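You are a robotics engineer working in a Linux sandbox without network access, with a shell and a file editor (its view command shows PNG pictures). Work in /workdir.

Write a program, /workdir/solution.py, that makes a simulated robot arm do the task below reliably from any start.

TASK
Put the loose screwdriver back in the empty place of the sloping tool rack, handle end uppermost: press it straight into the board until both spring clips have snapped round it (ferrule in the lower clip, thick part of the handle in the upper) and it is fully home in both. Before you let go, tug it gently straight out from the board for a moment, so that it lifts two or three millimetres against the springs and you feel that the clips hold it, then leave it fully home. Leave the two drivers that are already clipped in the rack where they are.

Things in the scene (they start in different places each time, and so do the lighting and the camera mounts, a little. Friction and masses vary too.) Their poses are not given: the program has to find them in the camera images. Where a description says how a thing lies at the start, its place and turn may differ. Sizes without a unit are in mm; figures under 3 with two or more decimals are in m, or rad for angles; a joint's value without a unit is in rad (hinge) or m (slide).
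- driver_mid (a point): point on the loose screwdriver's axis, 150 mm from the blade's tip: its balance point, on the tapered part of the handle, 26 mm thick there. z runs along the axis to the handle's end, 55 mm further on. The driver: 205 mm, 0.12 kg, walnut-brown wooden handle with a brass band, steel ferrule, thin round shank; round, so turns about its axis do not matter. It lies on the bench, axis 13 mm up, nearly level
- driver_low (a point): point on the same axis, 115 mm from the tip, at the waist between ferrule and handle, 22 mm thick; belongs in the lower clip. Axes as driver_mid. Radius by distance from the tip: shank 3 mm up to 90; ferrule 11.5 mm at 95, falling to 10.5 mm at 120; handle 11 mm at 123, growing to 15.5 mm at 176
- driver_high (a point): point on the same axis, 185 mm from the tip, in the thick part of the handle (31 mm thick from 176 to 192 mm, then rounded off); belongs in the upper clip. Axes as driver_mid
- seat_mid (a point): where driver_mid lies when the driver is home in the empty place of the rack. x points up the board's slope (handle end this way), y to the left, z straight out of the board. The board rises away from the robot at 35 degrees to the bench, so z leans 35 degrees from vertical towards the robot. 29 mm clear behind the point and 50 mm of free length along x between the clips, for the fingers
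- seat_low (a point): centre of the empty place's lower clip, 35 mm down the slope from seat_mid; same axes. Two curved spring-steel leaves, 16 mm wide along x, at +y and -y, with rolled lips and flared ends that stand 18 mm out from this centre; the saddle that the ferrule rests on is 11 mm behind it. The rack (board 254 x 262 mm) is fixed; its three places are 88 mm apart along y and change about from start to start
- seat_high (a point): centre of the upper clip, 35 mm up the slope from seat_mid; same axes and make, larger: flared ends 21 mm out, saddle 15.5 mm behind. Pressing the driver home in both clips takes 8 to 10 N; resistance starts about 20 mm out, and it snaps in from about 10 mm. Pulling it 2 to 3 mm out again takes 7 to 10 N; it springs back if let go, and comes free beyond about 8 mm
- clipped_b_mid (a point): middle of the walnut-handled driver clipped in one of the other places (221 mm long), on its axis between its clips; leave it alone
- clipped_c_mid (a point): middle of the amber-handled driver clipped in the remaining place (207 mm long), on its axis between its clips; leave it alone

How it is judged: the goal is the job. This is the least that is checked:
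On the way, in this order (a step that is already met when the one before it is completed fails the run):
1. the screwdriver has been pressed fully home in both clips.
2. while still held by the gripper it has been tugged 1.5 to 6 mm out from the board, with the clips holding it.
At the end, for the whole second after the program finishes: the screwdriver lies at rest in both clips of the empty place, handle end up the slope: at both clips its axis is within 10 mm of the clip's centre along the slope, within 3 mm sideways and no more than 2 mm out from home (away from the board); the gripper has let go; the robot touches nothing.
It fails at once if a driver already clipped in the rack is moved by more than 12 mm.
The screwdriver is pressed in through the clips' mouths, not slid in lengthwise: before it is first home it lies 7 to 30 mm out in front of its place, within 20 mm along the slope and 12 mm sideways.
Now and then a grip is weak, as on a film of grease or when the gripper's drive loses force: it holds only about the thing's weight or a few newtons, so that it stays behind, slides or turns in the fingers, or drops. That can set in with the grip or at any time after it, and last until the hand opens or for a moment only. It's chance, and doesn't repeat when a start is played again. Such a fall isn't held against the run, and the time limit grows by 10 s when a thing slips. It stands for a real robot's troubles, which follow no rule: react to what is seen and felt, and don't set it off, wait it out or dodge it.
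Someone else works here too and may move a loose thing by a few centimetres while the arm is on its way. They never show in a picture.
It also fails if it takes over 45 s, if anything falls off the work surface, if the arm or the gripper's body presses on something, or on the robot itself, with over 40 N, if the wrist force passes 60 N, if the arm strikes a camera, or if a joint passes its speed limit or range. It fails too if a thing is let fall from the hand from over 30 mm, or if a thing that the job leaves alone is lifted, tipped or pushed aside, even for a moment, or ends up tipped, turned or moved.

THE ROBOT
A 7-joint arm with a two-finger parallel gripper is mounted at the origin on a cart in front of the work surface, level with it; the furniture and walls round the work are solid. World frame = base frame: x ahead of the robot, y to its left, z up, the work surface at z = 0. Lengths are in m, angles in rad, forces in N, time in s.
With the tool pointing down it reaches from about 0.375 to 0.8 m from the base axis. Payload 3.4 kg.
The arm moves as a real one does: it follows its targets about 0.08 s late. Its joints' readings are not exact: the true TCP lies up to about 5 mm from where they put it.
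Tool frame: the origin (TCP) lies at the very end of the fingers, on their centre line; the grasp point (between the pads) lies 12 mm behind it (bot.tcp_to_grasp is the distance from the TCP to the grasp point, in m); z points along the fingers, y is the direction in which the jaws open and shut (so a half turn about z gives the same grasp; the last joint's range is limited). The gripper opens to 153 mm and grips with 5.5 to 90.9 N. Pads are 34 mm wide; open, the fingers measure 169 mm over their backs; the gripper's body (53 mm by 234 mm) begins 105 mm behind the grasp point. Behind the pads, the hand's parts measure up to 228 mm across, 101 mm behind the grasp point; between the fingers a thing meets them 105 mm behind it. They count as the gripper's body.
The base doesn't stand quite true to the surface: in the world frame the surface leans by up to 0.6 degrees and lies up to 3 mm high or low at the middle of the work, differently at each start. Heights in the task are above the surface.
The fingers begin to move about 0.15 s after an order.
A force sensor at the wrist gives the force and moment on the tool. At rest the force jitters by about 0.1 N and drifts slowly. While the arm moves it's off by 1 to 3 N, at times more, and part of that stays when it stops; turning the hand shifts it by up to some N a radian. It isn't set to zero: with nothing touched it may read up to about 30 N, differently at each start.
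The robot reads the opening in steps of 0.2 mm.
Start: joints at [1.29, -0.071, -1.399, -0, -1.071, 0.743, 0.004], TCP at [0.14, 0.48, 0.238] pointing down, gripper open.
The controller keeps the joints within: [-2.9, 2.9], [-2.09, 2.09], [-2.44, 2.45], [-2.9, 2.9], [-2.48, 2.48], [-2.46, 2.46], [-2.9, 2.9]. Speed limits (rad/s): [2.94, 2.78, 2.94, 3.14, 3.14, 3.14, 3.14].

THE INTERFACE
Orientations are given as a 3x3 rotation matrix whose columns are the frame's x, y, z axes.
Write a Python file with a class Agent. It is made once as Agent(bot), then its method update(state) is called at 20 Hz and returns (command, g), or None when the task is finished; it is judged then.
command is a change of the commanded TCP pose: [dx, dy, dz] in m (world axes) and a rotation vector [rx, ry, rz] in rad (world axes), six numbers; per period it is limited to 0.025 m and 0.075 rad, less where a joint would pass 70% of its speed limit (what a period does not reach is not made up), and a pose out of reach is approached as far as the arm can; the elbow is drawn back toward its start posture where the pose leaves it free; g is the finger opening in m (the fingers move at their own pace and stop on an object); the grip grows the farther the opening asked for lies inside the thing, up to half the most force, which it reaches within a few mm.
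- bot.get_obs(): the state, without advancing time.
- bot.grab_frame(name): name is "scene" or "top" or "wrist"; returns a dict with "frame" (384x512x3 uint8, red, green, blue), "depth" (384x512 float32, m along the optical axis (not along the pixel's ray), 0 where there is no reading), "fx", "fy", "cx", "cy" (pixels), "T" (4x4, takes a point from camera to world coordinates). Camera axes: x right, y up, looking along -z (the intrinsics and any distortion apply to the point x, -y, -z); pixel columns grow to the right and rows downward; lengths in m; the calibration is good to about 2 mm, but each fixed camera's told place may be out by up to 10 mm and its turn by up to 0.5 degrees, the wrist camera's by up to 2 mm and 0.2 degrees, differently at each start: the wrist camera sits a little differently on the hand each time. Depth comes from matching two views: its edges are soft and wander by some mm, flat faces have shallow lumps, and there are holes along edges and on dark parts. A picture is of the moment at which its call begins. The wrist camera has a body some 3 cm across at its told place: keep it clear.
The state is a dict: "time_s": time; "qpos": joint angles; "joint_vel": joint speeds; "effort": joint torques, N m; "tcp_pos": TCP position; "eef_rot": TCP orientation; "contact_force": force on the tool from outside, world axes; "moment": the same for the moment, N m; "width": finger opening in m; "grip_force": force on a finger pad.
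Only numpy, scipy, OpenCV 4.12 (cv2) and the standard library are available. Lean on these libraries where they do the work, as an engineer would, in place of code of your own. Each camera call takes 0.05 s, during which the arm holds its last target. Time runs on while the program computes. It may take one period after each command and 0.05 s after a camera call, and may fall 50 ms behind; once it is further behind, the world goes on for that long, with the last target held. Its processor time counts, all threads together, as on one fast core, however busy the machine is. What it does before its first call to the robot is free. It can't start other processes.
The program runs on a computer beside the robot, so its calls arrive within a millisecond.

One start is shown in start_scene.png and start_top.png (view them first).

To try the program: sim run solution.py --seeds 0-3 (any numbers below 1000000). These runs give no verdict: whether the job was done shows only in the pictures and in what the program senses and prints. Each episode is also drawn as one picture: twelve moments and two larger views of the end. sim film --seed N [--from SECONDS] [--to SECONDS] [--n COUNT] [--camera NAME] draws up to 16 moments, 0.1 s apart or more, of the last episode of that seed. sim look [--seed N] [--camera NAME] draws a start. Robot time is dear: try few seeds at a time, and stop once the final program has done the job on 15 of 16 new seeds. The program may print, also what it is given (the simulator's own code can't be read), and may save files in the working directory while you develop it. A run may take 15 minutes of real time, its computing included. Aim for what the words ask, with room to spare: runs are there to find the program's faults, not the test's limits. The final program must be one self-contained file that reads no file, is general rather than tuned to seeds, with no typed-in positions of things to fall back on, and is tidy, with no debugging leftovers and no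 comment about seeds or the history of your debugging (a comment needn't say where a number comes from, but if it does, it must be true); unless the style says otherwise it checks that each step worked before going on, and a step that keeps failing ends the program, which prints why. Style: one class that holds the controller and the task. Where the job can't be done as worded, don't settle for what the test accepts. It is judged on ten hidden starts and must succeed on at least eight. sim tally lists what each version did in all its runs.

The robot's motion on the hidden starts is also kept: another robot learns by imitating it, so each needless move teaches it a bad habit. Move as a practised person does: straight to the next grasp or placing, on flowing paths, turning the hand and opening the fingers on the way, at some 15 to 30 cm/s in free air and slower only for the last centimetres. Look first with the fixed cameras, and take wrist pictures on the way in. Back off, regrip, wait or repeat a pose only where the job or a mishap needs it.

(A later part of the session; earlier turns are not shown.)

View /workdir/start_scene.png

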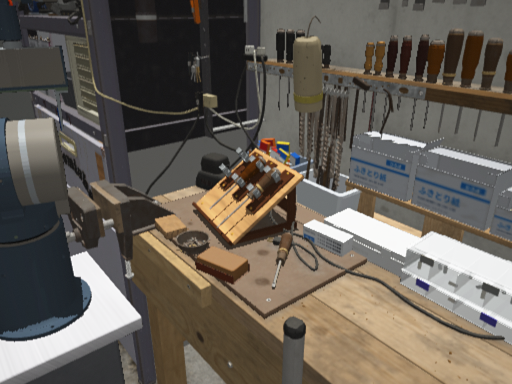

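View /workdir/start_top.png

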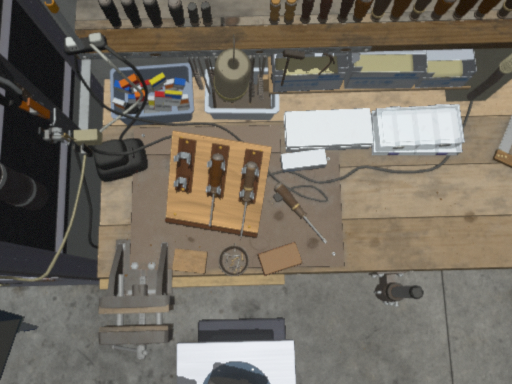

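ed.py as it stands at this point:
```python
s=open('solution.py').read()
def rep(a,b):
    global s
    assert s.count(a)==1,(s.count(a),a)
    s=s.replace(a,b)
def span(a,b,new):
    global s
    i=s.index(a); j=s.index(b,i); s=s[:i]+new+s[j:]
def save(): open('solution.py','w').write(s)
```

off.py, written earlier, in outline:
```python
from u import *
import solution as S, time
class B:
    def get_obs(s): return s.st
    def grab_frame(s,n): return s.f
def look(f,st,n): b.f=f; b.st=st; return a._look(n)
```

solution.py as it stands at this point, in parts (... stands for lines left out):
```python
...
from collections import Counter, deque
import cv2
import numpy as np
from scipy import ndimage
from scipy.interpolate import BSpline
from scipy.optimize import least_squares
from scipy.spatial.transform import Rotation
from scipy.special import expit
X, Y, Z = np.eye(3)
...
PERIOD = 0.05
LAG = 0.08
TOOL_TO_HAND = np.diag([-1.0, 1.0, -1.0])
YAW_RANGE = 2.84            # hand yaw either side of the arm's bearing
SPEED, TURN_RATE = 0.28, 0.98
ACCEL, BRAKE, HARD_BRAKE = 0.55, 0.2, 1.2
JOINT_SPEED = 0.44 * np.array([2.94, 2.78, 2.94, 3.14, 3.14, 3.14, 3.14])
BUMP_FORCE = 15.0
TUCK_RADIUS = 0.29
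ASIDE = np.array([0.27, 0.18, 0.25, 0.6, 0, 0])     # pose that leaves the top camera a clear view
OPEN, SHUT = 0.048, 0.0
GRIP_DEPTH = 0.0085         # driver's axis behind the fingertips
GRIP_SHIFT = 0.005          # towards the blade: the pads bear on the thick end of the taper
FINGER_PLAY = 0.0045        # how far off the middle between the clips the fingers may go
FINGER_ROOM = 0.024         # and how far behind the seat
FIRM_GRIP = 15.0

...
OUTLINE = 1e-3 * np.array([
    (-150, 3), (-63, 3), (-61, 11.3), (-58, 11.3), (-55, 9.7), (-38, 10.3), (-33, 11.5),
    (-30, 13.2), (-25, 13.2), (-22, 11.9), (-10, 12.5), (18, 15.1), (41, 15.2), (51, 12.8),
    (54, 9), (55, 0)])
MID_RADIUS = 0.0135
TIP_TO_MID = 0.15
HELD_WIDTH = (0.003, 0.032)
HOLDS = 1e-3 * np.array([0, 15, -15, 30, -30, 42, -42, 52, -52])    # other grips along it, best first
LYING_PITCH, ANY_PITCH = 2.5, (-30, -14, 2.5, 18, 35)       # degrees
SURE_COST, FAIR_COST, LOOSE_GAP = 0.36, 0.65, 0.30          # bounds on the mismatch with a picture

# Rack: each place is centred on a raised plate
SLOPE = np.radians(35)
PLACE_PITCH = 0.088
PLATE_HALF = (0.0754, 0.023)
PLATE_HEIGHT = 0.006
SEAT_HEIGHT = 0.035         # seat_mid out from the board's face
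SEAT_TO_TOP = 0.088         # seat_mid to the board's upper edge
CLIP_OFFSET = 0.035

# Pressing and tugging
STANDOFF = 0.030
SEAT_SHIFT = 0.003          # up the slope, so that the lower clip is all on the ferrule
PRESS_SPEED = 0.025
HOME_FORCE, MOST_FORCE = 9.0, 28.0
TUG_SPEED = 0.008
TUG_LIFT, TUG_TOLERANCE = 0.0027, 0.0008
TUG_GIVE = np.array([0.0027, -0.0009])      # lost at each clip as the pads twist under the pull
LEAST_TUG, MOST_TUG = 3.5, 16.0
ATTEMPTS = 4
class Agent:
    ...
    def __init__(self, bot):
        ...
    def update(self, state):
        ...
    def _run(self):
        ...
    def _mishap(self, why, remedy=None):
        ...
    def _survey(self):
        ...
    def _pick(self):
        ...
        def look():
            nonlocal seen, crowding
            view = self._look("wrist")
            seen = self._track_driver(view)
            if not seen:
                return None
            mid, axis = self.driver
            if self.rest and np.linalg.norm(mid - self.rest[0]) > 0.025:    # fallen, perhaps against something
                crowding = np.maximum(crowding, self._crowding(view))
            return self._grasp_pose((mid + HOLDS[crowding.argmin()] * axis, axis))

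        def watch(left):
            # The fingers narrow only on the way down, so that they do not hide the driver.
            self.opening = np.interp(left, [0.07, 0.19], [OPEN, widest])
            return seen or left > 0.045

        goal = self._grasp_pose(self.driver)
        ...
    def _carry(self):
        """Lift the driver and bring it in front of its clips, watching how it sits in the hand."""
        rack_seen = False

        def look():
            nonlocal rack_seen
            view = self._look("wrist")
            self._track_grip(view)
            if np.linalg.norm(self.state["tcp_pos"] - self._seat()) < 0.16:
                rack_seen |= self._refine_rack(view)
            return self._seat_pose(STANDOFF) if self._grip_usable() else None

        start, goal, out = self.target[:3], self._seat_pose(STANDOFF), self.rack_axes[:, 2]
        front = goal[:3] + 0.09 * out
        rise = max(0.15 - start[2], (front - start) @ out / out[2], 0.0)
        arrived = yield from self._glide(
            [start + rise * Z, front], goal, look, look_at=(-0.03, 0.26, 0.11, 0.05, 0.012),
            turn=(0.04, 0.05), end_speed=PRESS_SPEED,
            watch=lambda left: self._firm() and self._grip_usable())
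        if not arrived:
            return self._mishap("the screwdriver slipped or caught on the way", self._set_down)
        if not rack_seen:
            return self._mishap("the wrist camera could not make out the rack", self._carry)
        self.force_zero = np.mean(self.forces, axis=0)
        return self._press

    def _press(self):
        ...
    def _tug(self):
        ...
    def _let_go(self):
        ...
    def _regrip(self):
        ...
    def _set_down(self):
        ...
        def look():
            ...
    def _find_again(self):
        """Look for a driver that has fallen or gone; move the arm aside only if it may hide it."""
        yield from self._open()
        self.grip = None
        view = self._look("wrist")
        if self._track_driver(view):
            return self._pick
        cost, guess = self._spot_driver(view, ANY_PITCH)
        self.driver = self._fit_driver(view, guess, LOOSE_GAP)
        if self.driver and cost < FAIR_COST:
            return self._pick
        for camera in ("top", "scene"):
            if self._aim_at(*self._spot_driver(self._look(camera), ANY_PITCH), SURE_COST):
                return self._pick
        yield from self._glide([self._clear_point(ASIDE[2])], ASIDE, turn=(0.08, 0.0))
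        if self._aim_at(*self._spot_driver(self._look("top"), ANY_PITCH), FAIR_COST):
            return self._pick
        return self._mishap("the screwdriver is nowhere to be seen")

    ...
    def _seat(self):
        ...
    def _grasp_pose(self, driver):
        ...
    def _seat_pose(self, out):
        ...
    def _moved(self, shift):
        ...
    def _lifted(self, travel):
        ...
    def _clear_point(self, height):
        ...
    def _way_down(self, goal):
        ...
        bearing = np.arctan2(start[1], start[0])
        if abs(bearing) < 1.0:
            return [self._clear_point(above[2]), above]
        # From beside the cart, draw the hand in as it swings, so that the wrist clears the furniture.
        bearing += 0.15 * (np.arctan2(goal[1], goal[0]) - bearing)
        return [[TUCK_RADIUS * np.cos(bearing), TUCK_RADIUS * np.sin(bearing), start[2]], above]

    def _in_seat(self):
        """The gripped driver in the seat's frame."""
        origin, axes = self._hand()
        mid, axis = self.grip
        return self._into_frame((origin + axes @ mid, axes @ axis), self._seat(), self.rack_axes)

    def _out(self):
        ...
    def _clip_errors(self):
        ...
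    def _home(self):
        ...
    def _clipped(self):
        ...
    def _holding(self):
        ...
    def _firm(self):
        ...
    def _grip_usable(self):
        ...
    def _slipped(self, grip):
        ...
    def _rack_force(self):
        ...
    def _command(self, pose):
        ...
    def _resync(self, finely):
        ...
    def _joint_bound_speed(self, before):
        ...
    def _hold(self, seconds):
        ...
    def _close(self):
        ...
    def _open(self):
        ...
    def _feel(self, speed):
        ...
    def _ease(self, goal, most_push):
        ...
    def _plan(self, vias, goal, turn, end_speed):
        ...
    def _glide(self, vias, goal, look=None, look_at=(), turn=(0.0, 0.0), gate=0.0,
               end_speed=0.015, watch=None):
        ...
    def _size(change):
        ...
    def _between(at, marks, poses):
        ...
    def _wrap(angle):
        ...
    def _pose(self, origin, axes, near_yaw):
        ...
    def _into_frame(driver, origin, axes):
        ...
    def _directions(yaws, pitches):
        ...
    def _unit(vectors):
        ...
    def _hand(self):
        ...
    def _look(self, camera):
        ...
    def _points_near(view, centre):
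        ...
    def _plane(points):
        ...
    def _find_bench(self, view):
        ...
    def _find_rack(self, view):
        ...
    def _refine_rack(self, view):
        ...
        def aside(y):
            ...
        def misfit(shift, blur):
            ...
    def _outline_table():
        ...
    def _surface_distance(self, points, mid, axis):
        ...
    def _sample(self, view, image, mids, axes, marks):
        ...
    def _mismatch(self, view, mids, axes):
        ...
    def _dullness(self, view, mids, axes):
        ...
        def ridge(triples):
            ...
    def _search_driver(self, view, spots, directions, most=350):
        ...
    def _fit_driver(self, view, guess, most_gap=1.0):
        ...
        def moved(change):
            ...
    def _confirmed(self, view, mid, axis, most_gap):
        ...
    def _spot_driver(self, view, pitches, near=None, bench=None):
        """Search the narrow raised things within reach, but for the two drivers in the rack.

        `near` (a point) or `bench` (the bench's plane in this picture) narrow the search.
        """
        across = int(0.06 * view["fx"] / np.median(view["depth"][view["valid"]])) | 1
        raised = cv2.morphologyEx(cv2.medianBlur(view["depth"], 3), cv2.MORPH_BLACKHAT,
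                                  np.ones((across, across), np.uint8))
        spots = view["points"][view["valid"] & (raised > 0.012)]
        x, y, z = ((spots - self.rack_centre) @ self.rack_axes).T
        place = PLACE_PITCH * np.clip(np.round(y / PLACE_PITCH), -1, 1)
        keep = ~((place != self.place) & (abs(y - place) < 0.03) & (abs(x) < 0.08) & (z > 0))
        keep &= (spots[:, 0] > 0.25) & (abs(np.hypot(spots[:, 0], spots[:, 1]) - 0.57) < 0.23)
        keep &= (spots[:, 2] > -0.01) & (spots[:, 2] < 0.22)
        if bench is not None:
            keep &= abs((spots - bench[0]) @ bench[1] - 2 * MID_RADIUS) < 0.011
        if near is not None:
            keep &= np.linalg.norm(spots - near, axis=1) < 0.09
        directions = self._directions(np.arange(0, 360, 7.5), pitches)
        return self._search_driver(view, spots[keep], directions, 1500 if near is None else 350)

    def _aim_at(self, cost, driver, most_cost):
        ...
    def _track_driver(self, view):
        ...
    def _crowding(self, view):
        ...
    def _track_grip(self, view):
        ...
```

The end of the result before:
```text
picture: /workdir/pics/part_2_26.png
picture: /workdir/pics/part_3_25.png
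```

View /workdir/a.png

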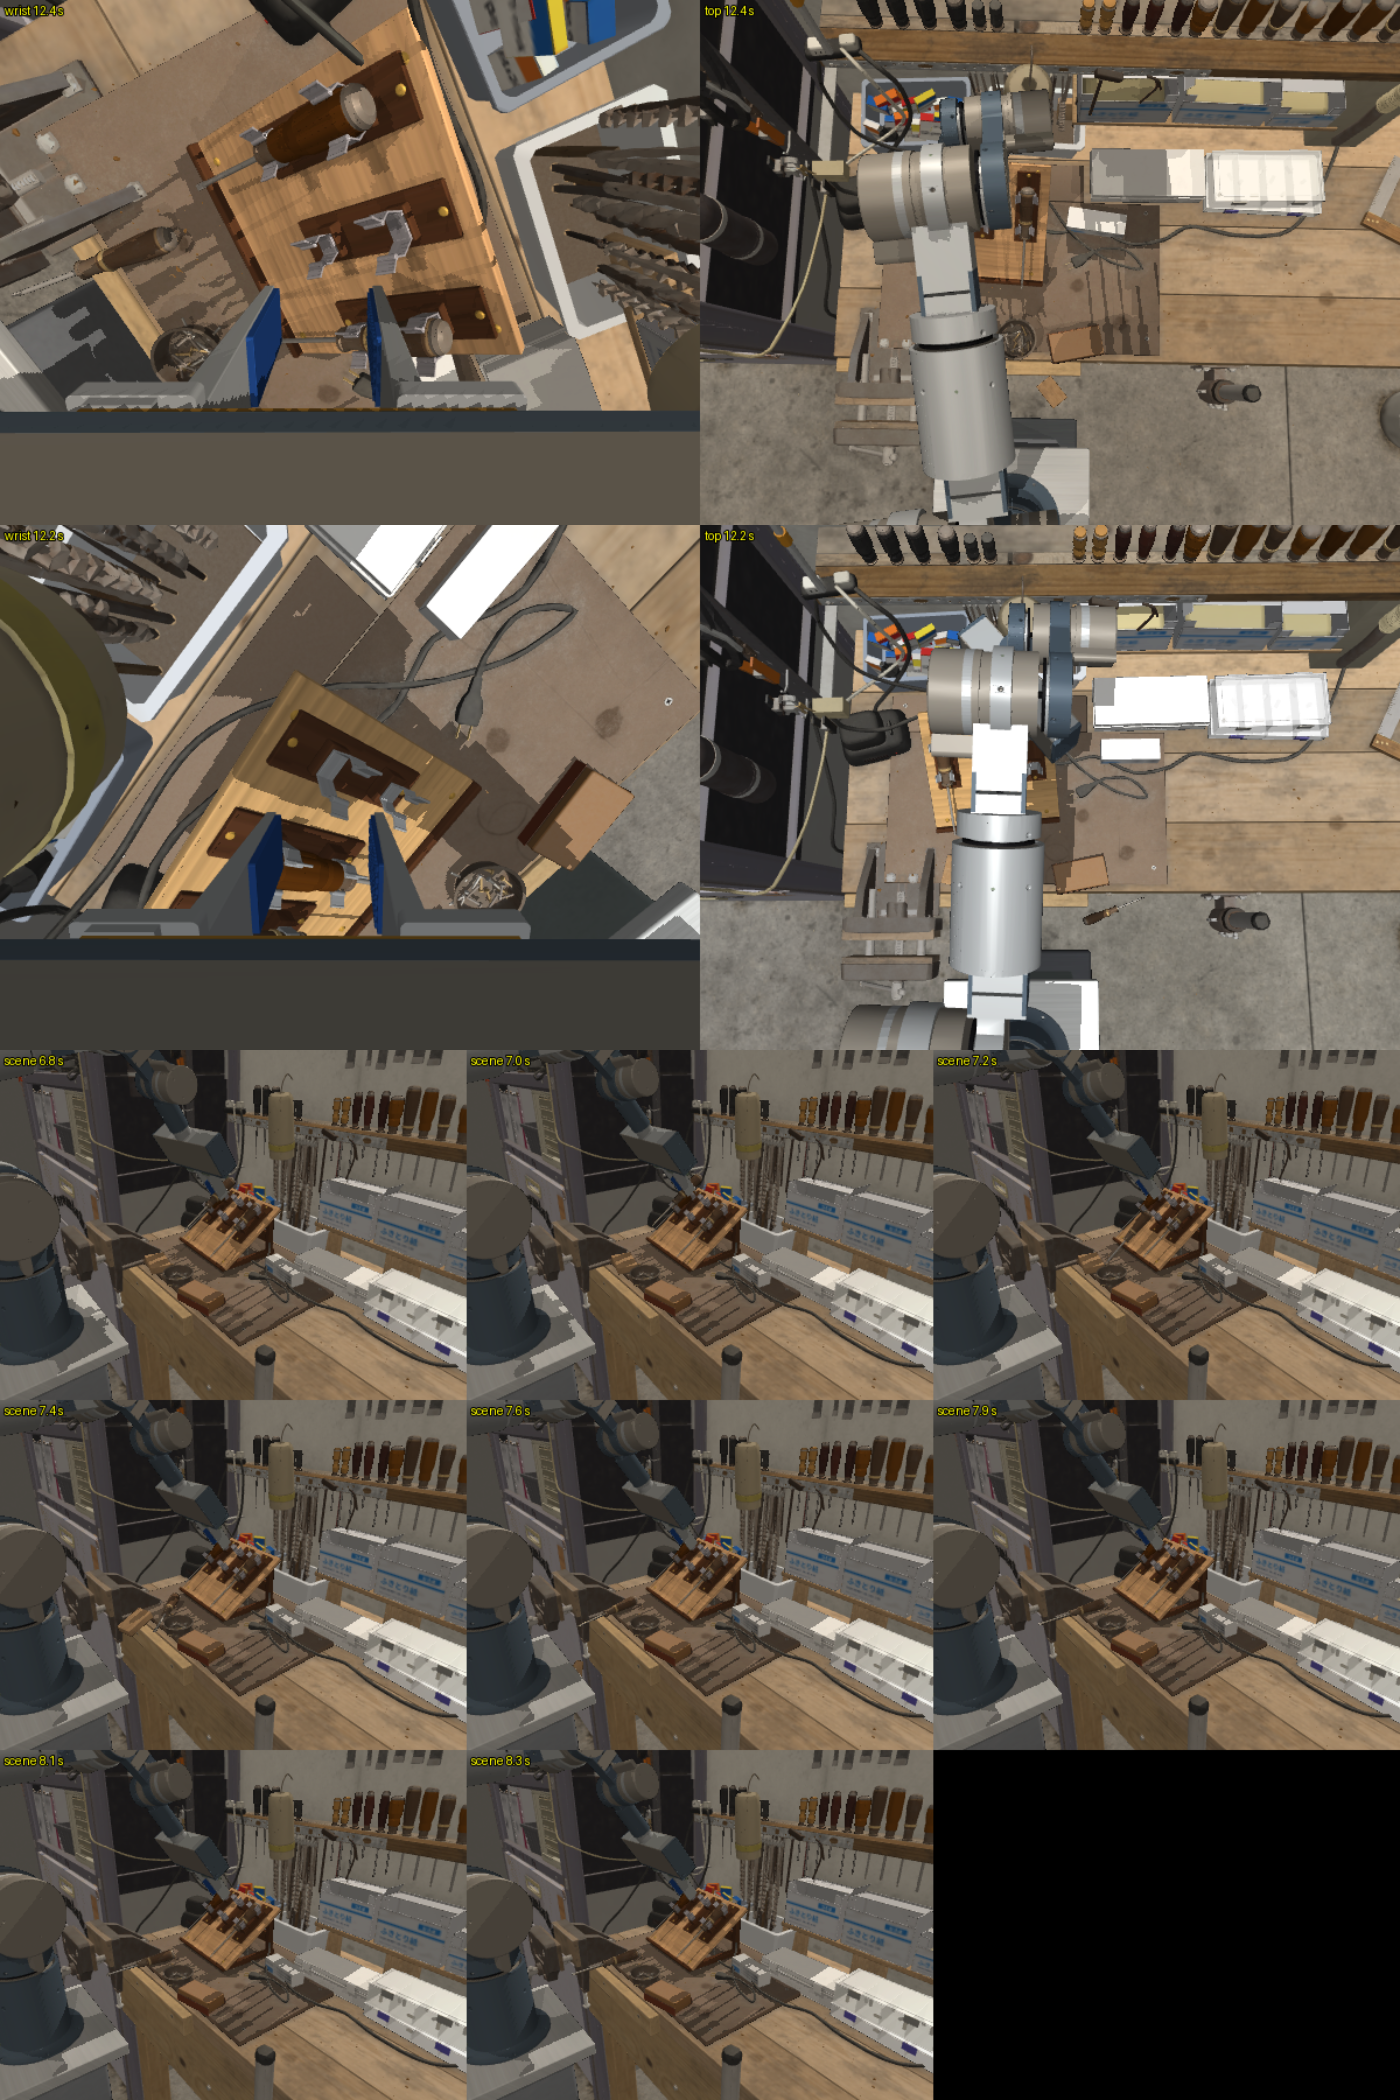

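```bash
cd /workdir; cat > e14.py <<'E'
from ed import *
rep("        keep &= (spots[:, 2] > -0.01) & (spots[:, 2] < 0.22)\n","        keep &= (spots[:, 0] < self.rack_centre[0] + 0.04) & (spots[:, 2] > -0.01) & (spots[:, 2] < 0.22)\n")
rep("Search the narrow raised things within reach, but for the two drivers in the rack.","Search the narrow raised things in reach and not behind the rack, but for its two drivers.")
span("ASIDE = ","OPEN, SHUT","ASIDE = np.array([[0.27, 0.18, 0.25, 0.6, 0, 0],     # poses, left and right, that let the top camera\n                  [0.33, -0.30, 0.25, -0.7, 0, 0]])  # see the other side of the bench\n")
span("        view = self._look(\"wrist\")\n        if self._track_driver(view):","        return self._mishap(\"the screwdriver is nowhere",'''        view = self._look("wrist")
        if self._track_driver(view):
            return self._pick
        cost, guess = self._spot_driver(view, ANY_PITCH)
        if cost < FAIR_COST and (found := self._fit_driver(view, guess, LOOSE_GAP)):
            self.driver = found
            return self._pick
        for camera in ("top", "scene"):
            if self._aim_at(*self._spot_driver(self._look(camera), ANY_PITCH), SURE_COST):
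                return self._pick
        for aside in sorted(ASIDE, key=lambda pose: -abs(pose[1] - self.driver[0][1])):
            yield from self._glide([self._clear_point(aside[2])], aside, turn=(0.08, 0.0))
            if self._aim_at(*self._spot_driver(self._look("top"), ANY_PITCH), GOOD_COST):
                return self._pick
''')
rep("SURE_COST, FAIR_COST, LOOSE_GAP = 0.36, 0.65, 0.30          # bounds on the mismatch with a picture","SURE_COST, GOOD_COST, FAIR_COST = 0.36, 0.5, 0.65           # bounds on a match's cost\nLOOSE_GAP = 0.3             # how far the gap round a driver lying free may seem filled")
save()
E
python3 e14.py; cat > clr.py <<'E'
from off import *
Ro=S.Rotation; r=np.random.default_rng(1)
def box(L,lo,hi): return np.linalg.norm(np.maximum(np.maximum(np.array(lo)-L,L-np.array(hi)),0),axis=-1)
def dist(P):
    L=(P-a.rack_centre)@a.rack_axes; d=box(L,[-.166,-.131,-.02],[.088,.131,.006])
    for p in(-.088,0,.088):
        d=np.minimum(d,box(L,[-.045,p-.022,0],[.045 if p==a.place else .06,p+.022,.056]))
        if p!=a.place: d=np.minimum(d,box(L,[-.17,p-.004,0],[0,p+.004,.039]))
    return d
def motor(P): return np.hypot(np.maximum(np.hypot(P[...,0]-.735,P[...,1]+.02)-.055,0),np.maximum(.32-P[...,2],0))
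drv=np.array([[s,0,-.003 if s>-.06 else .005] for s in np.linspace(-.145,.06,15)])
body=np.array([[x,y,z] for x in(-.027,.027) for y in np.linspace(-.117,.117,11) for z in(.113,.2)]+[[.1,-.014,.19]])
W=lambda poses,M: poses[:,None,:3]+np.einsum('nij,mj->nmi',Ro.from_euler('ZYX',poses[:,3:]).as_matrix(),M)
res=[]
while len(res)<600:
    a.rack_centre=np.array([r.uniform(.59,.65),r.uniform(.02,.1),.116]); a.rack_axes=Ro.from_euler('ZY',[r.uniform(-12,12),-35],degrees=True).as_matrix(); a.place=r.choice([-.088,0,.088])
    yaw=r.uniform(-180,180); d=(np.array([r.uniform(.43,.56),r.uniform(-.3,-.1),.014]),a._directions([yaw],[2.7])[0])
    P=d[0]+np.outer(np.linspace(-.15,.055,10),d[1]); L=(P-a.rack_centre)@np.c_[np.cross(a.rack_axes[:,1],S.Z),a.rack_axes[:,1]]
    if box(L,[-.14,-.131],[.08,.131]).min()<.025: continue
    G=np.mgrid[-.166:.088:.005,-.13:.131:.005].reshape(2,-1).T; z=.05*((abs(G[:,0])<.05)&(abs((G[:,1]+.044)%.088-.044)<.022)); O=a.rack_centre+np.c_[G,z]@a.rack_axes.T; a.obstacles=O[O[:,2]>.08]
    a.target=np.array([.14,.48,.238,1.286,0,0]); a.state={'qpos':np.zeros(7)}; g=a._grasp_pose(d); run,ps,_=a._plan(a._way_down(g),g,(.04,.1),.01)
    wid=max(S.OPEN,min(.153,2*(np.linalg.norm(a.obstacles[:,:2]-g[:2],axis=1).min()-.05))); w=np.interp(run[-1]-run+.025,[.07,.19],[S.OPEN,wid])/2
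    Ym=Ro.from_euler('ZYX',ps[:,3:]).as_matrix()[:,:,1]; F=np.stack([ps[:,:3]+k*Ym*(w[:,None]+t)+h*S.Z for k in(-1,1) for t,h in((.01,0),(.025,.08))])
    B=W(ps,body); cab=box(B,[.32,.375,0],[1,1,1]).min(); m1=motor(B).min(); b1=dist(B).min()
    a.target=g; a.grip=(np.array([.005,0,.0085]),S.X); goal=a._seat_pose(.03); out=a.rack_axes[:,2]; front=goal[:3]+.09*out; rise=max(.15-g[2],(front-g[:3])@out/out[2],0)
    run,ps,_=a._plan([g[:3]+rise*S.Z,front],goal,(.04,.05),.02); k=(run<run[-1]-.03)&(run>.01); D=W(ps[k],drv); B=W(ps,body)
    low=np.where(D[...,2]<.05,np.linalg.norm((D-D[0])[...,:2],axis=-1),0).max()
    res.append([b1,dist(F).min(),cab,dist(D).min(),dist(B).min(),min(m1,motor(B).min()),-low,yaw/1e3,*d[0][:2],np.degrees(g[5])/1e3])
res=np.array(res)*1e3
for i,n in enumerate('pickbody fingers cabinet carrydriver carrybody motor lowsweep'.split()): print(n,np.percentile(res[:,i],[0,1,5,20])); print(res[np.argsort(res[:,i])[:4]][:,[i,7,8,9,10]].round())
print('rolled',np.mean(res[:,10]!=0))
E
OMP_NUM_THREADS=1 python3 clr.py
```

```text
pickbody [ 0.    0.   15.21 37.62]
[[   0.  173.  555. -155.  -12.]
 [   0.  149.  535. -135.  -12.]
 [   0. -172.  553. -172.  -12.]
 [   0. -167.  553. -149.  -12.]]
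fingers [ 2.83  8.58 29.7  60.07]
[[   3.  105.  472. -103.  -12.]
 [   5.  160.  536. -104.  -12.]
 [   5.    8.  532. -162.   12.]
 [   6.  131.  449. -128.  -12.]]
cabinet [45.24 45.89 46.58 47.91]
[[  45.  132.  559. -284.    0.]
 [  45.  141.  548. -295.    0.]
 [  46.  151.  541. -272.    0.]
 [  46.  104.  549. -295.    0.]]
carrydriver [ 0.    0.    0.   27.12]
[[   0.  173.  555. -155.  -12.]
 [   0. -166.  499. -208.    0.]
 [   0.  179.  462. -249.    0.]
 [   0.  167.  450. -204.    0.]]
carrybody [ 0.    0.   15.21 37.57]
[[   0.  173.  555. -155.  -12.]
 [   0.  149.  535. -135.  -12.]
 [   0. -172.  553. -172.  -12.]
 [   0. -167.  553. -149.  -12.]]
motor [ 0.   10.3  42.37 78.95]
[[   0.  173.  555. -155.  -12.]
 [   0. -167.  553. -149.  -12.]
 [   0. -172.  553. -172.  -12.]
 [   2. -166.  540. -156.  -12.]]
lowsweep [-7.16 -6.38 -5.07 -3.33]
[[  -7.   11.  431. -274.    0.]
 [  -7. -161.  452. -296.    0.]
 [  -7.  -25.  481. -293.    0.]
 [  -7.  -31.  434. -264.    0.]]
rolled 0.08333333333333333
```

```bash
cd /workdir; cat > e15.py <<'E'
from ed import *
span("        start, goal, out = self.target[:3], self._seat_pose","            watch=lambda left: self._firm()",'''        goal = self._seat_pose(STANDOFF)
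        vias, turn = self._way_to_rack(goal)
        arrived = yield from self._glide(
            vias, goal, look, look_at=(-0.03, 0.26, 0.11, 0.05, 0.012), turn=turn, end_speed=PRESS_SPEED,
''')
rep("    def _in_seat(self):",'''    def _way_to_rack(self, goal):
        """Corners and turning stretch of the lowest path on which the blade clears the rack."""
        start, out = self.target[:3], self.rack_axes[:, 2]
        front = goal[:3] + 0.09 * out
        rise = max(0.15 - start[2], (front - start) @ out / out[2], 0.0)
        shank = self.grip[0] - np.outer([0.5, 0.75, 1.0], TIP_TO_MID * self.grip[1])
        options = []
        for higher, sooner in ((0.0, 0.0), (0.02, 0.1), (0.05, 0.15), (0.09, 0.2), (0.13, 0.1)):
            way = [start + (rise + higher) * Z, front], (0.04 + higher, 0.05 + sooner)
            run, poses, _ = self._plan(way[0], goal, way[1], 0.0)
            poses = poses[(run > 0.03) & (run < run[-1] - 0.04)]
            turns = Rotation.from_euler("ZYX", poses[:, 3:])
            swept = np.vstack([poses[:, :3] + turns.apply(point) for point in shank])
            local = (swept - self.rack_centre) @ self.rack_axes
            room = np.maximum(RACK_BOX[0] - local, local - RACK_BOX[1]).max(axis=1).min()
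            options.append((room, way))
            if room > 0.02:
                break
        return max(options, key=lambda option: option[0])[1]

    def _in_seat(self):''')
rep("CLIP_OFFSET = 0.035\n","CLIP_OFFSET = 0.035\nRACK_BOX = np.array([[-0.17, -0.131, -0.1], [SEAT_TO_TOP, 0.131, 0.056]])   # with clips and drivers\n")
rep("poses[(run > 0.03) & (run < run[-1] - 0.04)]","poses[(run > 0.05 * run[-1]) & (run < 0.92 * run[-1])]")
save()
E
python3 e15.py; sed -i 's/run,ps,_=a._plan(\[g\[:3\]+rise\*S.Z,front\],goal,(.04,.05),.02)/vi,tu=a._way_to_rack(goal); HI.append(tu[0]); run,ps,_=a._plan(vi,goal,tu,.02)/; s/^res=\[\]/res=[];HI=[]/; s/min(m1,motor(B).min())/min(m1,motor(B).min(),motor(D).min())/; s/^    if box(L,\[-.14.*/    if box(L,[-.14,-.131],[.08,.131]).min()<.025 or box(P[:,:2],[.605,-.27],[.66,-.135]).min()<.005: continue/' clr.py; echo "print(np.unique(HI,return_counts=True))" >> clr.py; OMP_NUM_THREADS=1 python3 clr.py; cat solution.py
```

```text
pickbody [ 0.    6.76 18.73 48.13]
[[   0.  -26.  544. -122.    0.]
 [   0. -180.  541. -125.    0.]
 [   0.  -25.  497. -120.   12.]
 [   0.   -5.  500. -110.   12.]]
fingers [ 0.    8.57 32.71 63.93]
[[   0. -178.  553. -131.  -12.]
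 [   0. -180.  541. -125.    0.]
 [   3.  105.  472. -103.  -12.]
 [   5.    8.  532. -162.   12.]]
cabinet [45.24 45.82 46.55 47.89]
[[  45.  132.  559. -284.    0.]
 [  45.  141.  548. -295.    0.]
 [  46.  151.  541. -272.    0.]
 [  46.  137.  524. -297.    0.]]
carrydriver [12.55 22.87 27.12 27.12]
[[  13. -161.  489. -150.    0.]
 [  13.  -92.  448. -151.    0.]
 [  18. -171.  499. -108.    0.]
 [  20. -180.  541. -125.    0.]]
carrybody [ 0.    6.76 18.8  48.02]
[[   0.  -26.  544. -122.    0.]
 [   0. -180.  541. -125.    0.]
 [   0.  -25.  497. -120.   12.]
 [   0.   -5.  500. -110.   12.]]
motor [ 0.   41.5  72.9  94.84]
[[   0. -178.  553. -131.  -12.]
 [   0. -173.  527. -126.  -12.]
 [   3.  178.  509. -117.  -12.]
 [   5. -180.  541. -125.    0.]]
lowsweep [-7.23 -6.55 -5.06 -3.2 ]
[[  -7.  -49.  453. -279.    0.]
 [  -7.   11.  431. -274.    0.]
 [  -7.  -25.  481. -293.    0.]
 [  -7.  -31.  434. -264.    0.]]
rolled 0.056666666666666664
(array([0.04, 0.06, 0.09, 0.13, 0.17]), array([520,  14,  11,  13,  42]))
"""Pick up the loose screwdriver, press it into the rack's empty clips, tug it and let go.

Frames: the *hand* frame is the tool frame turned half round its y axis, so that z points from
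the fingertips to the wrist and x to the wrist camera's side. A *pose* is that frame as
[x, y, z, yaw, pitch, roll]. A *driver* is a pair (driver_mid, unit axis towards the handle's end).
"""
from collections import Counter, deque

import cv2
import numpy as np
from scipy import ndimage
from scipy.interpolate import BSpline
from scipy.optimize import least_squares
from scipy.spatial.transform import Rotation
from scipy.special import expit

X, Y, Z = np.eye(3)

# Robot
PERIOD = 0.05
LAG = 0.08
TOOL_TO_HAND = np.diag([-1.0, 1.0, -1.0])
YAW_RANGE = 2.84            # hand yaw either side of the arm's bearing
SPEED, TURN_RATE = 0.28, 0.98
ACCEL, BRAKE, HARD_BRAKE = 0.55, 0.2, 1.2
JOINT_SPEED = 0.44 * np.array([2.94, 2.78, 2.94, 3.14, 3.14, 3.14, 3.14])
BUMP_FORCE = 15.0
TUCK_RADIUS = 0.29
ASIDE = np.array([[0.27, 0.18, 0.25, 0.6, 0, 0],     # poses, left and right, that let the top camera
                  [0.33, -0.30, 0.25, -0.7, 0, 0]])  # see the other side of the bench
OPEN, SHUT = 0.048, 0.0
GRIP_DEPTH = 0.0085         # driver's axis behind the fingertips
GRIP_SHIFT = 0.005          # towards the blade: the pads bear on the thick end of the taper
FINGER_PLAY = 0.0045        # how far off the middle between the clips the fingers may go
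FINGER_ROOM = 0.024         # and how far behind the seat
FIRM_GRIP = 15.0

# Screwdriver: visible radius by distance from driver_mid
OUTLINE = 1e-3 * np.array([
    (-150, 3), (-63, 3), (-61, 11.3), (-58, 11.3), (-55, 9.7), (-38, 10.3), (-33, 11.5),
    (-30, 13.2), (-25, 13.2), (-22, 11.9), (-10, 12.5), (18, 15.1), (41, 15.2), (51, 12.8),
    (54, 9), (55, 0)])
MID_RADIUS = 0.0135
TIP_TO_MID = 0.15
HELD_WIDTH = (0.003, 0.032)
HOLDS = 1e-3 * np.array([0, 15, -15, 30, -30, 42, -42, 52, -52])    # other grips along it, best first
LYING_PITCH, ANY_PITCH = 2.5, (-30, -14, 2.5, 18, 35)       # degrees
SURE_COST, GOOD_COST, FAIR_COST = 0.36, 0.5, 0.65           # bounds on a match's cost
LOOSE_GAP = 0.3             # how far the gap round a driver lying free may seem filled

# Rack: each place is centred on a raised plate
SLOPE = np.radians(35)
PLACE_PITCH = 0.088
PLATE_HALF = (0.0754, 0.023)
PLATE_HEIGHT = 0.006
SEAT_HEIGHT = 0.035         # seat_mid out from the board's face
SEAT_TO_TOP = 0.088         # seat_mid to the board's upper edge
CLIP_OFFSET = 0.035
RACK_BOX = np.array([[-0.17, -0.131, -0.1], [SEAT_TO_TOP, 0.131, 0.056]])   # with clips and drivers

# Pressing and tugging
STANDOFF = 0.030
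SEAT_SHIFT = 0.003          # up the slope, so that the lower clip is all on the ferrule
PRESS_SPEED = 0.025
HOME_FORCE, MOST_FORCE = 9.0, 28.0
TUG_SPEED = 0.008
TUG_LIFT, TUG_TOLERANCE = 0.0027, 0.0008
TUG_GIVE = np.array([0.0027, -0.0009])      # lost at each clip as the pads twist under the pull
LEAST_TUG, MOST_TUG = 3.5, 16.0

ATTEMPTS = 4


class Agent:
    """The task is a generator that yields one command per control period."""

    def __init__(self, bot):
        cv2.setNumThreads(1)
        self.bot = bot
        self.state = None
        self.target = None              # commanded pose
        self.sent = deque(maxlen=12)    # recent (time, commanded pose)
        self.forces = deque(maxlen=4)
        self.force_zero = None          # wrist force when last nothing was touched
        self.opening = OPEN
        self.obstacles = None           # points high enough to meet the gripper's body
        self.rack_centre = None         # on the board's face behind the middle seat
        self.rack_axes = None
        self.place = None               # y of the empty place in the rack's frame
        self.driver = None              # in the world
        self.grip = None                # the driver in the hand frame, None if not seen there
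        self.hand_empty = True          # nothing seen between the fingers
        self.rest = None                # the driver as it lay on the bench
        self.mishaps = Counter()
        self.outline_distance = self._outline_table()
        self.task = self._run()

    def update(self, state):
        self.state = state
        self.forces.append(state["contact_force"])
        if self.target is None:
            self.target = self._pose(*self._hand(), near_yaw=0.0)
            self.force_zero = state["contact_force"]
        return next(self.task, None)

    # ------------------------------------------------------------------ task

    def _run(self):
        """Each step checks its own result and names the next; None ends the program."""
        step = self._survey()
        while step:
            step = yield from step()

    def _mishap(self, why, remedy=None):
        """Report a failed step and return the remedy, unless there is none or it keeps failing."""
        self.mishaps[why] += 1
        if self.mishaps[why] >= ATTEMPTS:
            remedy = None
        print(f"{self.state['time_s']:.1f} s: {why}" + ("" if remedy else "; giving up"))
        return remedy

    def _survey(self):
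        view = self._look("top")
        if not self._find_rack(view):
            return self._mishap("no rack with an empty place in the top picture")
        if not self._aim_at(*self._spot_driver(view, [LYING_PITCH], bench=self._find_bench(view)), FAIR_COST):
            return self._mishap("no loose screwdriver in sight")
        return self._pick

    def _pick(self):
        """Swing over to the driver, correcting from wrist pictures on the way down, and grip it."""
        seen, crowding = False, np.zeros(len(HOLDS))

        def look():
            nonlocal seen, crowding
            view = self._look("wrist")
            seen = self._track_driver(view)
            if not seen:
                return None
            mid, axis = self.driver
            if self.rest and np.linalg.norm(mid - self.rest[0]) > 0.025:    # fallen, perhaps against something
                crowding = np.maximum(crowding, self._crowding(view))
            return self._grasp_pose((mid + HOLDS[crowding.argmin()] * axis, axis))

        def watch(left):
            # The fingers narrow only on the way down, so that they do not hide the driver.
            self.opening = np.interp(left, [0.07, 0.19], [OPEN, widest])
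            return seen or left > 0.045

        goal = self._grasp_pose(self.driver)
        room = np.linalg.norm(self.obstacles[:, :2] - goal[:2], axis=1).min()
        widest = max(OPEN, min(self.state["width"], 2 * (room - 0.05)))
        watch(np.inf)
        arrived = yield from self._glide(
            self._way_down(goal), goal, look, look_at=(0.19, 0.11, 0.05), turn=(0.04, 0.10),
            gate=0.035, watch=watch)
        if not seen:
            return self._mishap("the screwdriver is not where it was", self._find_again)
        if not arrived and self.target[2] > self._grasp_pose(self.driver)[2] + 0.003:
            return self._mishap("the hand met something on its way down", self._find_again)
        yield from self._close()
        if not self._firm():
            yield from self._open()
            return self._mishap("the fingers have no firm hold of the handle", self._pick)
        origin, axes = self._hand()
        self.grip = (self.driver[0] - origin) @ axes, X
        self.rest = self.rest or (self.driver[0], axes[:, 0])
        return self._carry

    def _carry(self):
        """Lift the driver and bring it in front of its clips, watching how it sits in the hand."""
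        rack_seen = False

        def look():
            nonlocal rack_seen
            view = self._look("wrist")
            self._track_grip(view)
            if np.linalg.norm(self.state["tcp_pos"] - self._seat()) < 0.16:
                rack_seen |= self._refine_rack(view)
            return self._seat_pose(STANDOFF) if self._grip_usable() else None

        goal = self._seat_pose(STANDOFF)
        vias, turn = self._way_to_rack(goal)
        arrived = yield from self._glide(
            vias, goal, look, look_at=(-0.03, 0.26, 0.11, 0.05, 0.012), turn=turn, end_speed=PRESS_SPEED,
            watch=lambda left: self._firm() and self._grip_usable())
        if not arrived:
            return self._mishap("the screwdriver slipped or caught on the way", self._set_down)
        if not rack_seen:
            return self._mishap("the wrist camera could not make out the rack", self._carry)
        self.force_zero = np.mean(self.forces, axis=0)
        return self._press

    def _press(self):
        """Push straight in until the saddles stop the driver, and see that it is home."""
        for force in (HOME_FORCE, MOST_FORCE):
            while self._grip_usable() and (out := self._out()) > max(-0.002, self.grip[0][2] - FINGER_ROOM):
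                nearest = min(out, self._clip_errors()[:, 2].min() + 0.002)
                if self._rack_force()[2] > (force if out < 0.003 else MOST_FORCE):
                    break
                yield self._feel(-np.clip(3.0 * nearest, 0.005, PRESS_SPEED))
                if out > 0.012 >= self._out():     # the clips resist most here, so a weak grip shows
                    self._track_grip(self._look("wrist"))
            self._track_grip(self._look("wrist"))
            if self._home() and self._rack_force()[2] > HOME_FORCE / 2:
                return self._tug
        return self._mishap("the screwdriver could not be pressed home",
                            self._regrip if self._clipped() else self._set_down)

    def _tug(self):
        """Lift the driver a little against the springs, feel them hold it, and set it home again."""
        home, grip = self._clip_errors()[:, 2], self.grip
        resting = self._moved(0.0003 * self.rack_axes[:, 2])
        yield from self._ease(self._lifted(TUG_LIFT + TUG_GIVE), most_push=np.inf)
        yield from self._hold(0.15)
        held, pulls = 0, []
        for _ in range(14):     # the clips stick unevenly, so trim the lift at each by eye
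            self._track_grip(self._look("wrist"))
            if self._slipped(grip):
                break
            lifts = self._clip_errors()[:, 2] - home
            pulls.append((self.force_zero - np.mean(self.forces, axis=0)) @ self.rack_axes[:, 2])
            gripped = max(pulls) > LEAST_TUG and pulls[-1] > LEAST_TUG / 2
            held += gripped and np.all(abs(lifts - TUG_LIFT) < TUG_TOLERANCE)
            if held == 2 or pulls[-1] > MOST_TUG:
                break
            yield self._command(self._lifted(0.17 * (TUG_LIFT - lifts)))
        if self.grip:           # a slide in the fingers may have shifted the driver along the clips
            along = self._in_seat()[0][0]
            resting[:3] += (np.clip(along, -0.006, 0.006) - along) * self.rack_axes[:, 0]
        yield from self._ease(resting, most_push=3.0)
        if held < 2:
            return self._mishap("the tug did not lift the screwdriver evenly against the springs",
                                self._regrip) or self._let_go
        print("tugged {:.1f} and {:.1f} mm out; the clips held with {:.1f} N".format(*1e3 * lifts, max(pulls)))
        return self._let_go

    def _let_go(self):
        """Open, draw straight back, and see that the driver has stayed home."""
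        yield from self._open()
        yield from self._glide([], self._moved(0.06 * self.rack_axes[:, 2]))
        view = self._look("wrist")
        self._refine_rack(view)
        driver = self._fit_driver(view, (self._seat(), self.rack_axes[:, 0]))
        self.grip = driver and self._into_frame(driver, *self._hand())
        if not self._home():
            return self._mishap("the screwdriver is not home after letting go", self._find_again)
        print("done: the screwdriver is home in both clips")
        return None

    # ------------------------------------------------------------------ remedies

    def _regrip(self):
        """Take a fresh hold while the clips keep the driver."""
        yield from self._open()
        self._track_grip(self._look("wrist"))
        if self.grip:
            yield from self._glide([], self._moved((self.grip[0][2] - GRIP_DEPTH) * self.rack_axes[:, 2]))
            yield from self._hold(0.2)
            self.force_zero = self.state["contact_force"]
            yield from self._close()
            self.grip = self._into_frame(self.driver, *self._hand())
            self._track_grip(self._look("wrist"))
        return self._press

    def _set_down(self):
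        """Lay a badly held driver back where it was picked up, so as to grip it afresh."""
        lying = self._grasp_pose(self.rest) + np.r_[0.005 * Z, 0, 0, 0]
        along = np.r_[self.rest[1], 0, 0, 0]

        def look():
            """Hand pose at which the driver's lower end hangs just over the spot where it lay."""
            self._track_grip(self._look("wrist"))
            mid, axis = self.grip or (np.zeros(3), Z)
            end = OUTLINE[0 if axis[2] > 0 else -1, 0]
            x, _, z = mid + end * axis
            return lying + (GRIP_SHIFT + end - x) * along + np.r_[max(GRIP_DEPTH - z, 0) * Z, 0, 0, 0]

        if self._holding():
            goal = look()
            yield from self._glide(self._way_down(goal), goal, look, look_at=(0.12, 0.05),
                                   turn=(0.06, 0.05), gate=0.02, watch=lambda left: self._holding())
        if self._holding() and self.target[2] - lying[2] > 0.01:
            # Swing down round the end that touches, so that the driver levels in the fingers.
            slid = self.grip[0] @ self.grip[1] - GRIP_SHIFT if self.grip else 0.0
            level = lying + np.r_[0.005 * Z, 0, 0, 0] - slid * along
            corner = level[:3] + 0.8 * (self.target[2] - level[2]) * Z
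< truncated lines 325-668 >
...view["points"][view["valid"] & (cv2.inRange(view["points"], centre - 0.08, centre + 0.08) > 0)]

    @staticmethod
    def _plane(points):
        centre = points.mean(axis=0, dtype=float)
        normal = np.linalg.eigh(np.cov(points.T))[1][:, 0]
        return centre, normal * np.sign(normal[2])

    def _find_bench(self, view):
        points = view["points"][view["valid"]]
        near = np.linalg.norm(points[:, :2] - self.rack_centre[:2], axis=1) < 0.3
        points = points[near & (abs(points[:, 2]) < 0.03)]
        centre, normal = np.median(points, axis=0), Z
        for band in (0.008, 0.005, 0.005):
            centre, normal = self._plane(points[abs((points - centre) @ normal) < band])
        return centre, normal

    def _find_rack(self, view):
        """Find the board as the largest face of the right slope, then its empty place."""
        points = view["points"]
        work = (view["valid"] & (points[..., 2] > 0.03) & (points[..., 2] < 0.25)
                & (points[..., 0] > 0.3) & (np.hypot(points[..., 0], points[..., 1]) < 0.9))
        cloud = points[work]
        votes = []
        for yaw in np.radians(np.arange(-44, 45, 2)):
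            normal = Rotation.from_euler("ZY", [yaw, -SLOPE]).apply(Z)
            count, edges = np.histogram(cloud @ normal, 400, (-0.8, 0.4))
            count = np.convolve(count, np.ones(3), "same")
            votes.append((count.max(), normal * (edges[count.argmax()] + 0.0015), normal))
        _, centre, normal = max(votes, key=lambda vote: vote[0])
        flat = np.zeros_like(work)
        for _ in range(3):
            flat[work] = abs((cloud - centre) @ normal) < 0.005
            labels, count = ndimage.label(cv2.medianBlur(flat.astype(np.uint8), 3))
            if count == 0:
                return False
            board = points[flat & (labels == 1 + np.bincount(labels.ravel())[1:].argmax())]
            centre, normal = self._plane(board)
        left = self._unit(np.cross(normal, Z))
        axes = np.c_[np.cross(left, normal), left, normal]
        low, high = np.percentile((board - centre) @ axes, [0.5, 99.5], axis=0)
        if not 0.22 < high[1] - low[1] < 0.30:
            return False
        self.rack_centre = centre + axes @ [high[0] - SEAT_TO_TOP, (low[1] + high[1]) / 2, 0]
        self.rack_axes = axes
        self.obstacles = cloud[cloud[:, 2] > 0.08]
        x, y, z = ((cloud - self.rack_centre) @ axes).T
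        places = PLACE_PITCH * np.arange(-1, 2)
        heights = [np.median(z[(abs(x) < 0.018) & (abs(y - place) < 0.01)]) for place in places]
        self.place = places[np.argmin(heights)]
        return min(heights) < SEAT_HEIGHT - 0.01

    def _refine_rack(self, view):
        """Fit the board's face and its three plates to a wrist picture."""
        centre, axes = self.rack_centre, self.rack_axes
        points = view["points"][view["valid"]][::3]
        x, y, z = ((points - centre) @ axes).T
        points = points[(x > -0.15) & (x < 0.1) & (abs(y) < 0.14) & (abs(z) < 0.025)]

        def aside(y):
            return abs((y + PLACE_PITCH / 2) % PLACE_PITCH - PLACE_PITCH / 2)

        for band in (0.012, 0.003, 0.002):
            x, y, z = ((points - centre) @ axes).T
            bare = (aside(y) > PLATE_HALF[1] + 0.01) | (x < -PLATE_HALF[0] - 0.015)
            if bare.sum() < 400:
                return False
            middle, normal = self._plane(points[bare & (abs(z - np.median(z[bare])) < band)])
            left = self._unit(np.cross(normal, axes[:, 0]))
            axes = np.c_[np.cross(left, normal), left, normal]
            centre = centre - normal * ((centre - middle) @ normal)
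        local = (points - centre) @ axes
        local = local[(abs(local[:, 2] - PLATE_HEIGHT / 2) < 0.005) & (local[:, 0] > -0.1)]
        x, y, z = local[::1 + len(local) // 4000].T

        def misfit(shift, blur):
            along, across = x - shift[0] + shift[2] * y, y - shift[1] - shift[2] * x
            plate = (expit((PLATE_HALF[0] - abs(along)) / blur)
                     * expit((PLATE_HALF[1] - aside(across)) / blur))
            return z / PLATE_HEIGHT - plate

        shift = np.zeros(3)
        for blur in (0.004, 0.001):
            shift = least_squares(misfit, shift, x_scale=[0.01, 0.01, 0.1], args=(blur,),
                                  ftol=1e-3, max_nfev=8).x
        if np.mean(abs(misfit(shift, 0.001)) < 0.4) < 0.9:
            return False
        self.rack_centre = centre + axes[:, :2] @ shift[:2]
        self.rack_axes = axes @ Rotation.from_rotvec(shift[2] * Z).as_matrix()
        return True

    @staticmethod
    def _outline_table():
        """Signed distance to the driver's surface, on a 0.25 mm grid of (along + 0.16, radius)."""
        along, radius = np.mgrid[-0.16:0.09:0.00025, 0:0.04:0.00025]
        inside = radius < np.interp(along, *OUTLINE.T, left=0, right=0)
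        cells = ndimage.distance_transform_edt(~inside) - ndimage.distance_transform_edt(inside)
        return 0.00025 * ndimage.gaussian_filter(cells, 2)

    def _surface_distance(self, points, mid, axis):
        along = (points - mid) @ axis
        radius = np.linalg.norm(points - mid - np.outer(along, axis), axis=1)
        cells = np.array([along + 0.16, radius]) / 0.00025
        return ndimage.map_coordinates(self.outline_distance, cells, order=1, mode="nearest")

    def _sample(self, view, image, mids, axes, marks):
        """Image values at, and depths of, marks (along, across, towards the camera) on trial drivers."""
        camera, eye = view["T"][:3, :3], view["T"][:3, 3]
        mids, axes = np.float32((mids - eye) @ camera), np.float32(axes @ camera)
        across = self._unit(np.cross(axes, mids))
        frames = np.stack([axes, across, np.cross(axes, across), mids], axis=-1)
        x, y, z = (frames[:, i] @ np.float32([(*mark, 1) for mark in marks]).T for i in range(3))
        cols, rows = np.float32(view["cx"] - view["fx"] * x / z), np.float32(view["cy"] + view["fy"] * y / z)
        parts = (slice(i, i + 30000) for i in range(0, len(z), 30000))      # remap's size limit
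        return np.vstack([cv2.remap(image, cols[part], rows[part], cv2.INTER_NEAREST) for part in parts]), -z

    def _mismatch(self, view, mids, axes):
        """For each trial driver, how badly (0..1) the depth misses its body and the gap round it."""
        body = [(s, 0, np.interp(s, *OUTLINE.T)) for s in np.linspace(-0.054, 0.044, 8)]
        body += [(s, t, 0.012) for s in (0.018, 0.038) for t in (-0.009, 0.009)]
        gap = [(s, side * (np.interp(s, *OUTLINE.T) + 0.007), 0.003)
               for s in (-0.075, -0.05, -0.035, -0.01, 0.025, 0.045) for side in (-1, 1)]
        gap += [(0.065, 0, 0.003), (-0.075, 0, 0.01)]
        seen, depth = self._sample(view, view["depth"], mids, axes, body + gap)
        behind = (seen - depth) / 0.007
        behind[:, len(body):] = np.minimum(behind[:, len(body):] - 0.5, 0)
        cost = np.where(seen > 0, np.minimum(behind ** 2, 1), 0.35)
        return cost[:, :len(body)].mean(axis=1), cost[:, len(body):].mean(axis=1)

    def _dullness(self, view, mids, axes):
        """For each trial driver, how far (0..1) the bright shank and the brass band are missing."""
        def ridge(triples):
            contrast = triples[..., 1] / (1.0 + np.maximum(triples[..., 0], triples[..., 2])) - 1
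            return np.clip(contrast / 0.25, 0, 1).mean(axis=1)

        shank = [(s, t, 0.002) for s in np.linspace(-0.14, -0.075, 7) for t in (-0.008, 0, 0.008)]
        band = [(s, t, 0.012) for t in (-0.007, 0, 0.007) for s in (-0.039, -0.028, -0.017)]
        colour = self._sample(view, view["frame"], mids, axes, shank + band)[0].reshape(len(mids), -1, 3, 3)
        red, green, blue = np.moveaxis(np.float32(colour), -1, 0)
        yellow = np.maximum(red + green - 1.5 * blue, 30)
        return 1 - (ridge(blue[:, :7]) + ridge(yellow[:, 7:])) / 2

    def _search_driver(self, view, spots, directions, most=350):
        """Try driver_mid behind each spot with each direction, then search round the best trials.

        Returns (cost, driver).
        """
        if len(spots) == 0:
            return np.inf, None
        random = np.random.default_rng(0)
        spots = random.permutation(spots)[:most]
        mids = spots + MID_RADIUS * self._unit(spots - view["T"][:3, 3])
        mids, axes = np.repeat(mids, len(directions), axis=0), np.tile(directions, (len(mids), 1))
        best = np.argsort(sum(self._mismatch(view, mids, axes)))[:most // 8]
        back = best[(axes[best] @ directions.T).min(axis=1) < -0.9]     # depth alone can mistake the ends
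        mids, axes = np.r_[mids[best], mids[back] - 0.007 * axes[back]], np.r_[axes[best], -axes[back]]
        for spread in (1.0, 0.7, 0.4):
            mids, axes = np.repeat(mids, 40, axis=0), np.repeat(axes, 40, axis=0)
            jitter = spread * random.standard_normal((len(mids), 7))
            mids = mids + 0.002 * jitter[:, :3] + 0.005 * jitter[:, 6:] * axes
            axes = self._unit(axes + 0.07 * jitter[:, 3:6])
            cost = sum(self._mismatch(view, mids, axes)) + 0.6 * self._dullness(view, mids, axes)
            best = np.argsort(cost)[:most // 12]
            mids, axes = mids[best], axes[best]
        return cost.min(), (mids[0], axes[0])

    def _fit_driver(self, view, guess, most_gap=1.0):
        """Fit the driver's surface to a wrist picture; None if it does not lie near the guess."""
        if guess is None:
            return None
        mid, axis = guess
        points = self._points_near(view, mid)
        sideways = np.linalg.svd(axis[None])[2][1:]

        def moved(change):
            return mid + change[:3], self._unit(axis + change[3:] @ sideways)

        change = np.zeros(5)
        for band in (0.006, 0.003, 0.002):
            centre, direction = moved(change)
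            facing = self._unit(np.cross(direction, np.cross(view["T"][:3, 3] - centre, direction)))
            near = points[(points - centre) @ facing > 0.004]
            near = near[abs(self._surface_distance(near, centre, direction)) < band]
            if len(near) < 150:
                return None
            near = near[::1 + len(near) // 900]
            change = least_squares(lambda c: 1e3 * self._surface_distance(near, *moved(c)), change,
                                   x_scale=[0.005] * 3 + [0.1] * 2, loss="soft_l1", f_scale=0.7,
                                   ftol=1e-3, max_nfev=7).x
        mid, axis = moved(change)
        return (mid, axis) if self._confirmed(view, mid, axis, most_gap) else None

    def _confirmed(self, view, mid, axis, most_gap):
        """Whether enough of the handle shows in a wrist picture, and what shows has its shape."""
        marks = [(s, *np.interp(s, *OUTLINE.T) * np.array([np.sin(angle), np.cos(angle)]))
                 for s in np.linspace(-0.054, 0.046, 26) for angle in np.linspace(-0.7, 0.7, 5)]
        seen, depth = self._sample(view, view["depth"], mid[None], axis[None], marks)
        errors = abs(seen - depth)[seen > 0]
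        return (len(errors) > 0.35 * len(marks) and np.mean(errors < 0.002) > 0.86
                and self._mismatch(view, mid[None], axis[None])[1][0] <= most_gap)

    def _spot_driver(self, view, pitches, near=None, bench=None):
        """Search the narrow raised things in reach and not behind the rack, but for its two drivers.

        `near` (a point) or `bench` (the bench's plane in this picture) narrow the search.
        """
        across = int(0.06 * view["fx"] / np.median(view["depth"][view["valid"]])) | 1
        raised = cv2.morphologyEx(cv2.medianBlur(view["depth"], 3), cv2.MORPH_BLACKHAT,
                                  np.ones((across, across), np.uint8))
        spots = view["points"][view["valid"] & (raised > 0.012)]
        x, y, z = ((spots - self.rack_centre) @ self.rack_axes).T
        place = PLACE_PITCH * np.clip(np.round(y / PLACE_PITCH), -1, 1)
        keep = ~((place != self.place) & (abs(y - place) < 0.03) & (abs(x) < 0.08) & (z > 0))
        keep &= (spots[:, 0] > 0.25) & (abs(np.hypot(spots[:, 0], spots[:, 1]) - 0.57) < 0.23)
        keep &= (spots[:, 0] < self.rack_centre[0] + 0.04) & (spots[:, 2] > -0.01) & (spots[:, 2] < 0.22)
        if bench is not None:
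            keep &= abs((spots - bench[0]) @ bench[1] - 2 * MID_RADIUS) < 0.011
        if near is not None:
            keep &= np.linalg.norm(spots - near, axis=1) < 0.09
        directions = self._directions(np.arange(0, 360, 7.5), pitches)
        return self._search_driver(view, spots[keep], directions, 1500 if near is None else 350)

    def _aim_at(self, cost, driver, most_cost):
        """Accept a fixed camera's match. Its height is rough, so never aim below a lying driver's."""
        if cost < most_cost:
            self.driver = np.r_[driver[0][:2], max(driver[0][2], MID_RADIUS)], driver[1]
        return cost < most_cost

    def _track_driver(self, view):
        """Find the loose driver again in a wrist picture, also if it has been moved a little."""
        found = self._fit_driver(view, self.driver, LOOSE_GAP)
        if found is None or np.linalg.norm(found[0] - self.driver[0]) > 0.003:
            guess = self._spot_driver(view, [LYING_PITCH], near=self.driver[0])[1]
            fits = filter(None, [found, self._fit_driver(view, guess, LOOSE_GAP)])
            found = min(fits, default=None,
                        key=lambda fit: sum(self._mismatch(view, fit[0][None], fit[1][None])))
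        self.driver = found or self.driver
        return found is not None

    def _crowding(self, view):
        """For each of HOLDS, how much of other things lies where the fingers would go (0: clear)."""
        mid, axis = self.driver
        points = self._points_near(view, mid)
        points = points[self._surface_distance(points, mid, axis) > 0.004]
        left = self._unit(np.cross(Z, axis))
        x, y, z = ((points - mid) @ np.c_[axis, left, np.cross(axis, left)]).T
        beside = x[(abs(y) < OPEN / 2 + 0.012) & (z > -0.002)] + GRIP_SHIFT
        return (abs(beside[:, None] - HOLDS) < 0.02).sum(axis=0) // 15

    def _track_grip(self, view):
        """Measure how the driver sits between the fingers."""
        origin, axes = self._hand()
        points = self._points_near(view, origin)
        between = points[abs((points - origin) @ axes[:, 1]) < 0.005]
        x, _, z = ((between - origin) @ axes).T
        self.hand_empty = np.sum((abs(x) < 0.04) & (z > 0)) < 20
        mid, axis = self.grip or self._into_frame(self.driver, origin, axes)
        found = self._fit_driver(view, (origin + axes @ mid, axes @ axis))
        if found is None:
            directions = self._directions([0], np.arange(-96, 97, 8)) @ axes.T
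            found = self._fit_driver(view, self._search_driver(view, between, directions)[1])
        self.driver = found or self.driver
        self.grip = found and self._into_frame(found, origin, axes)
```

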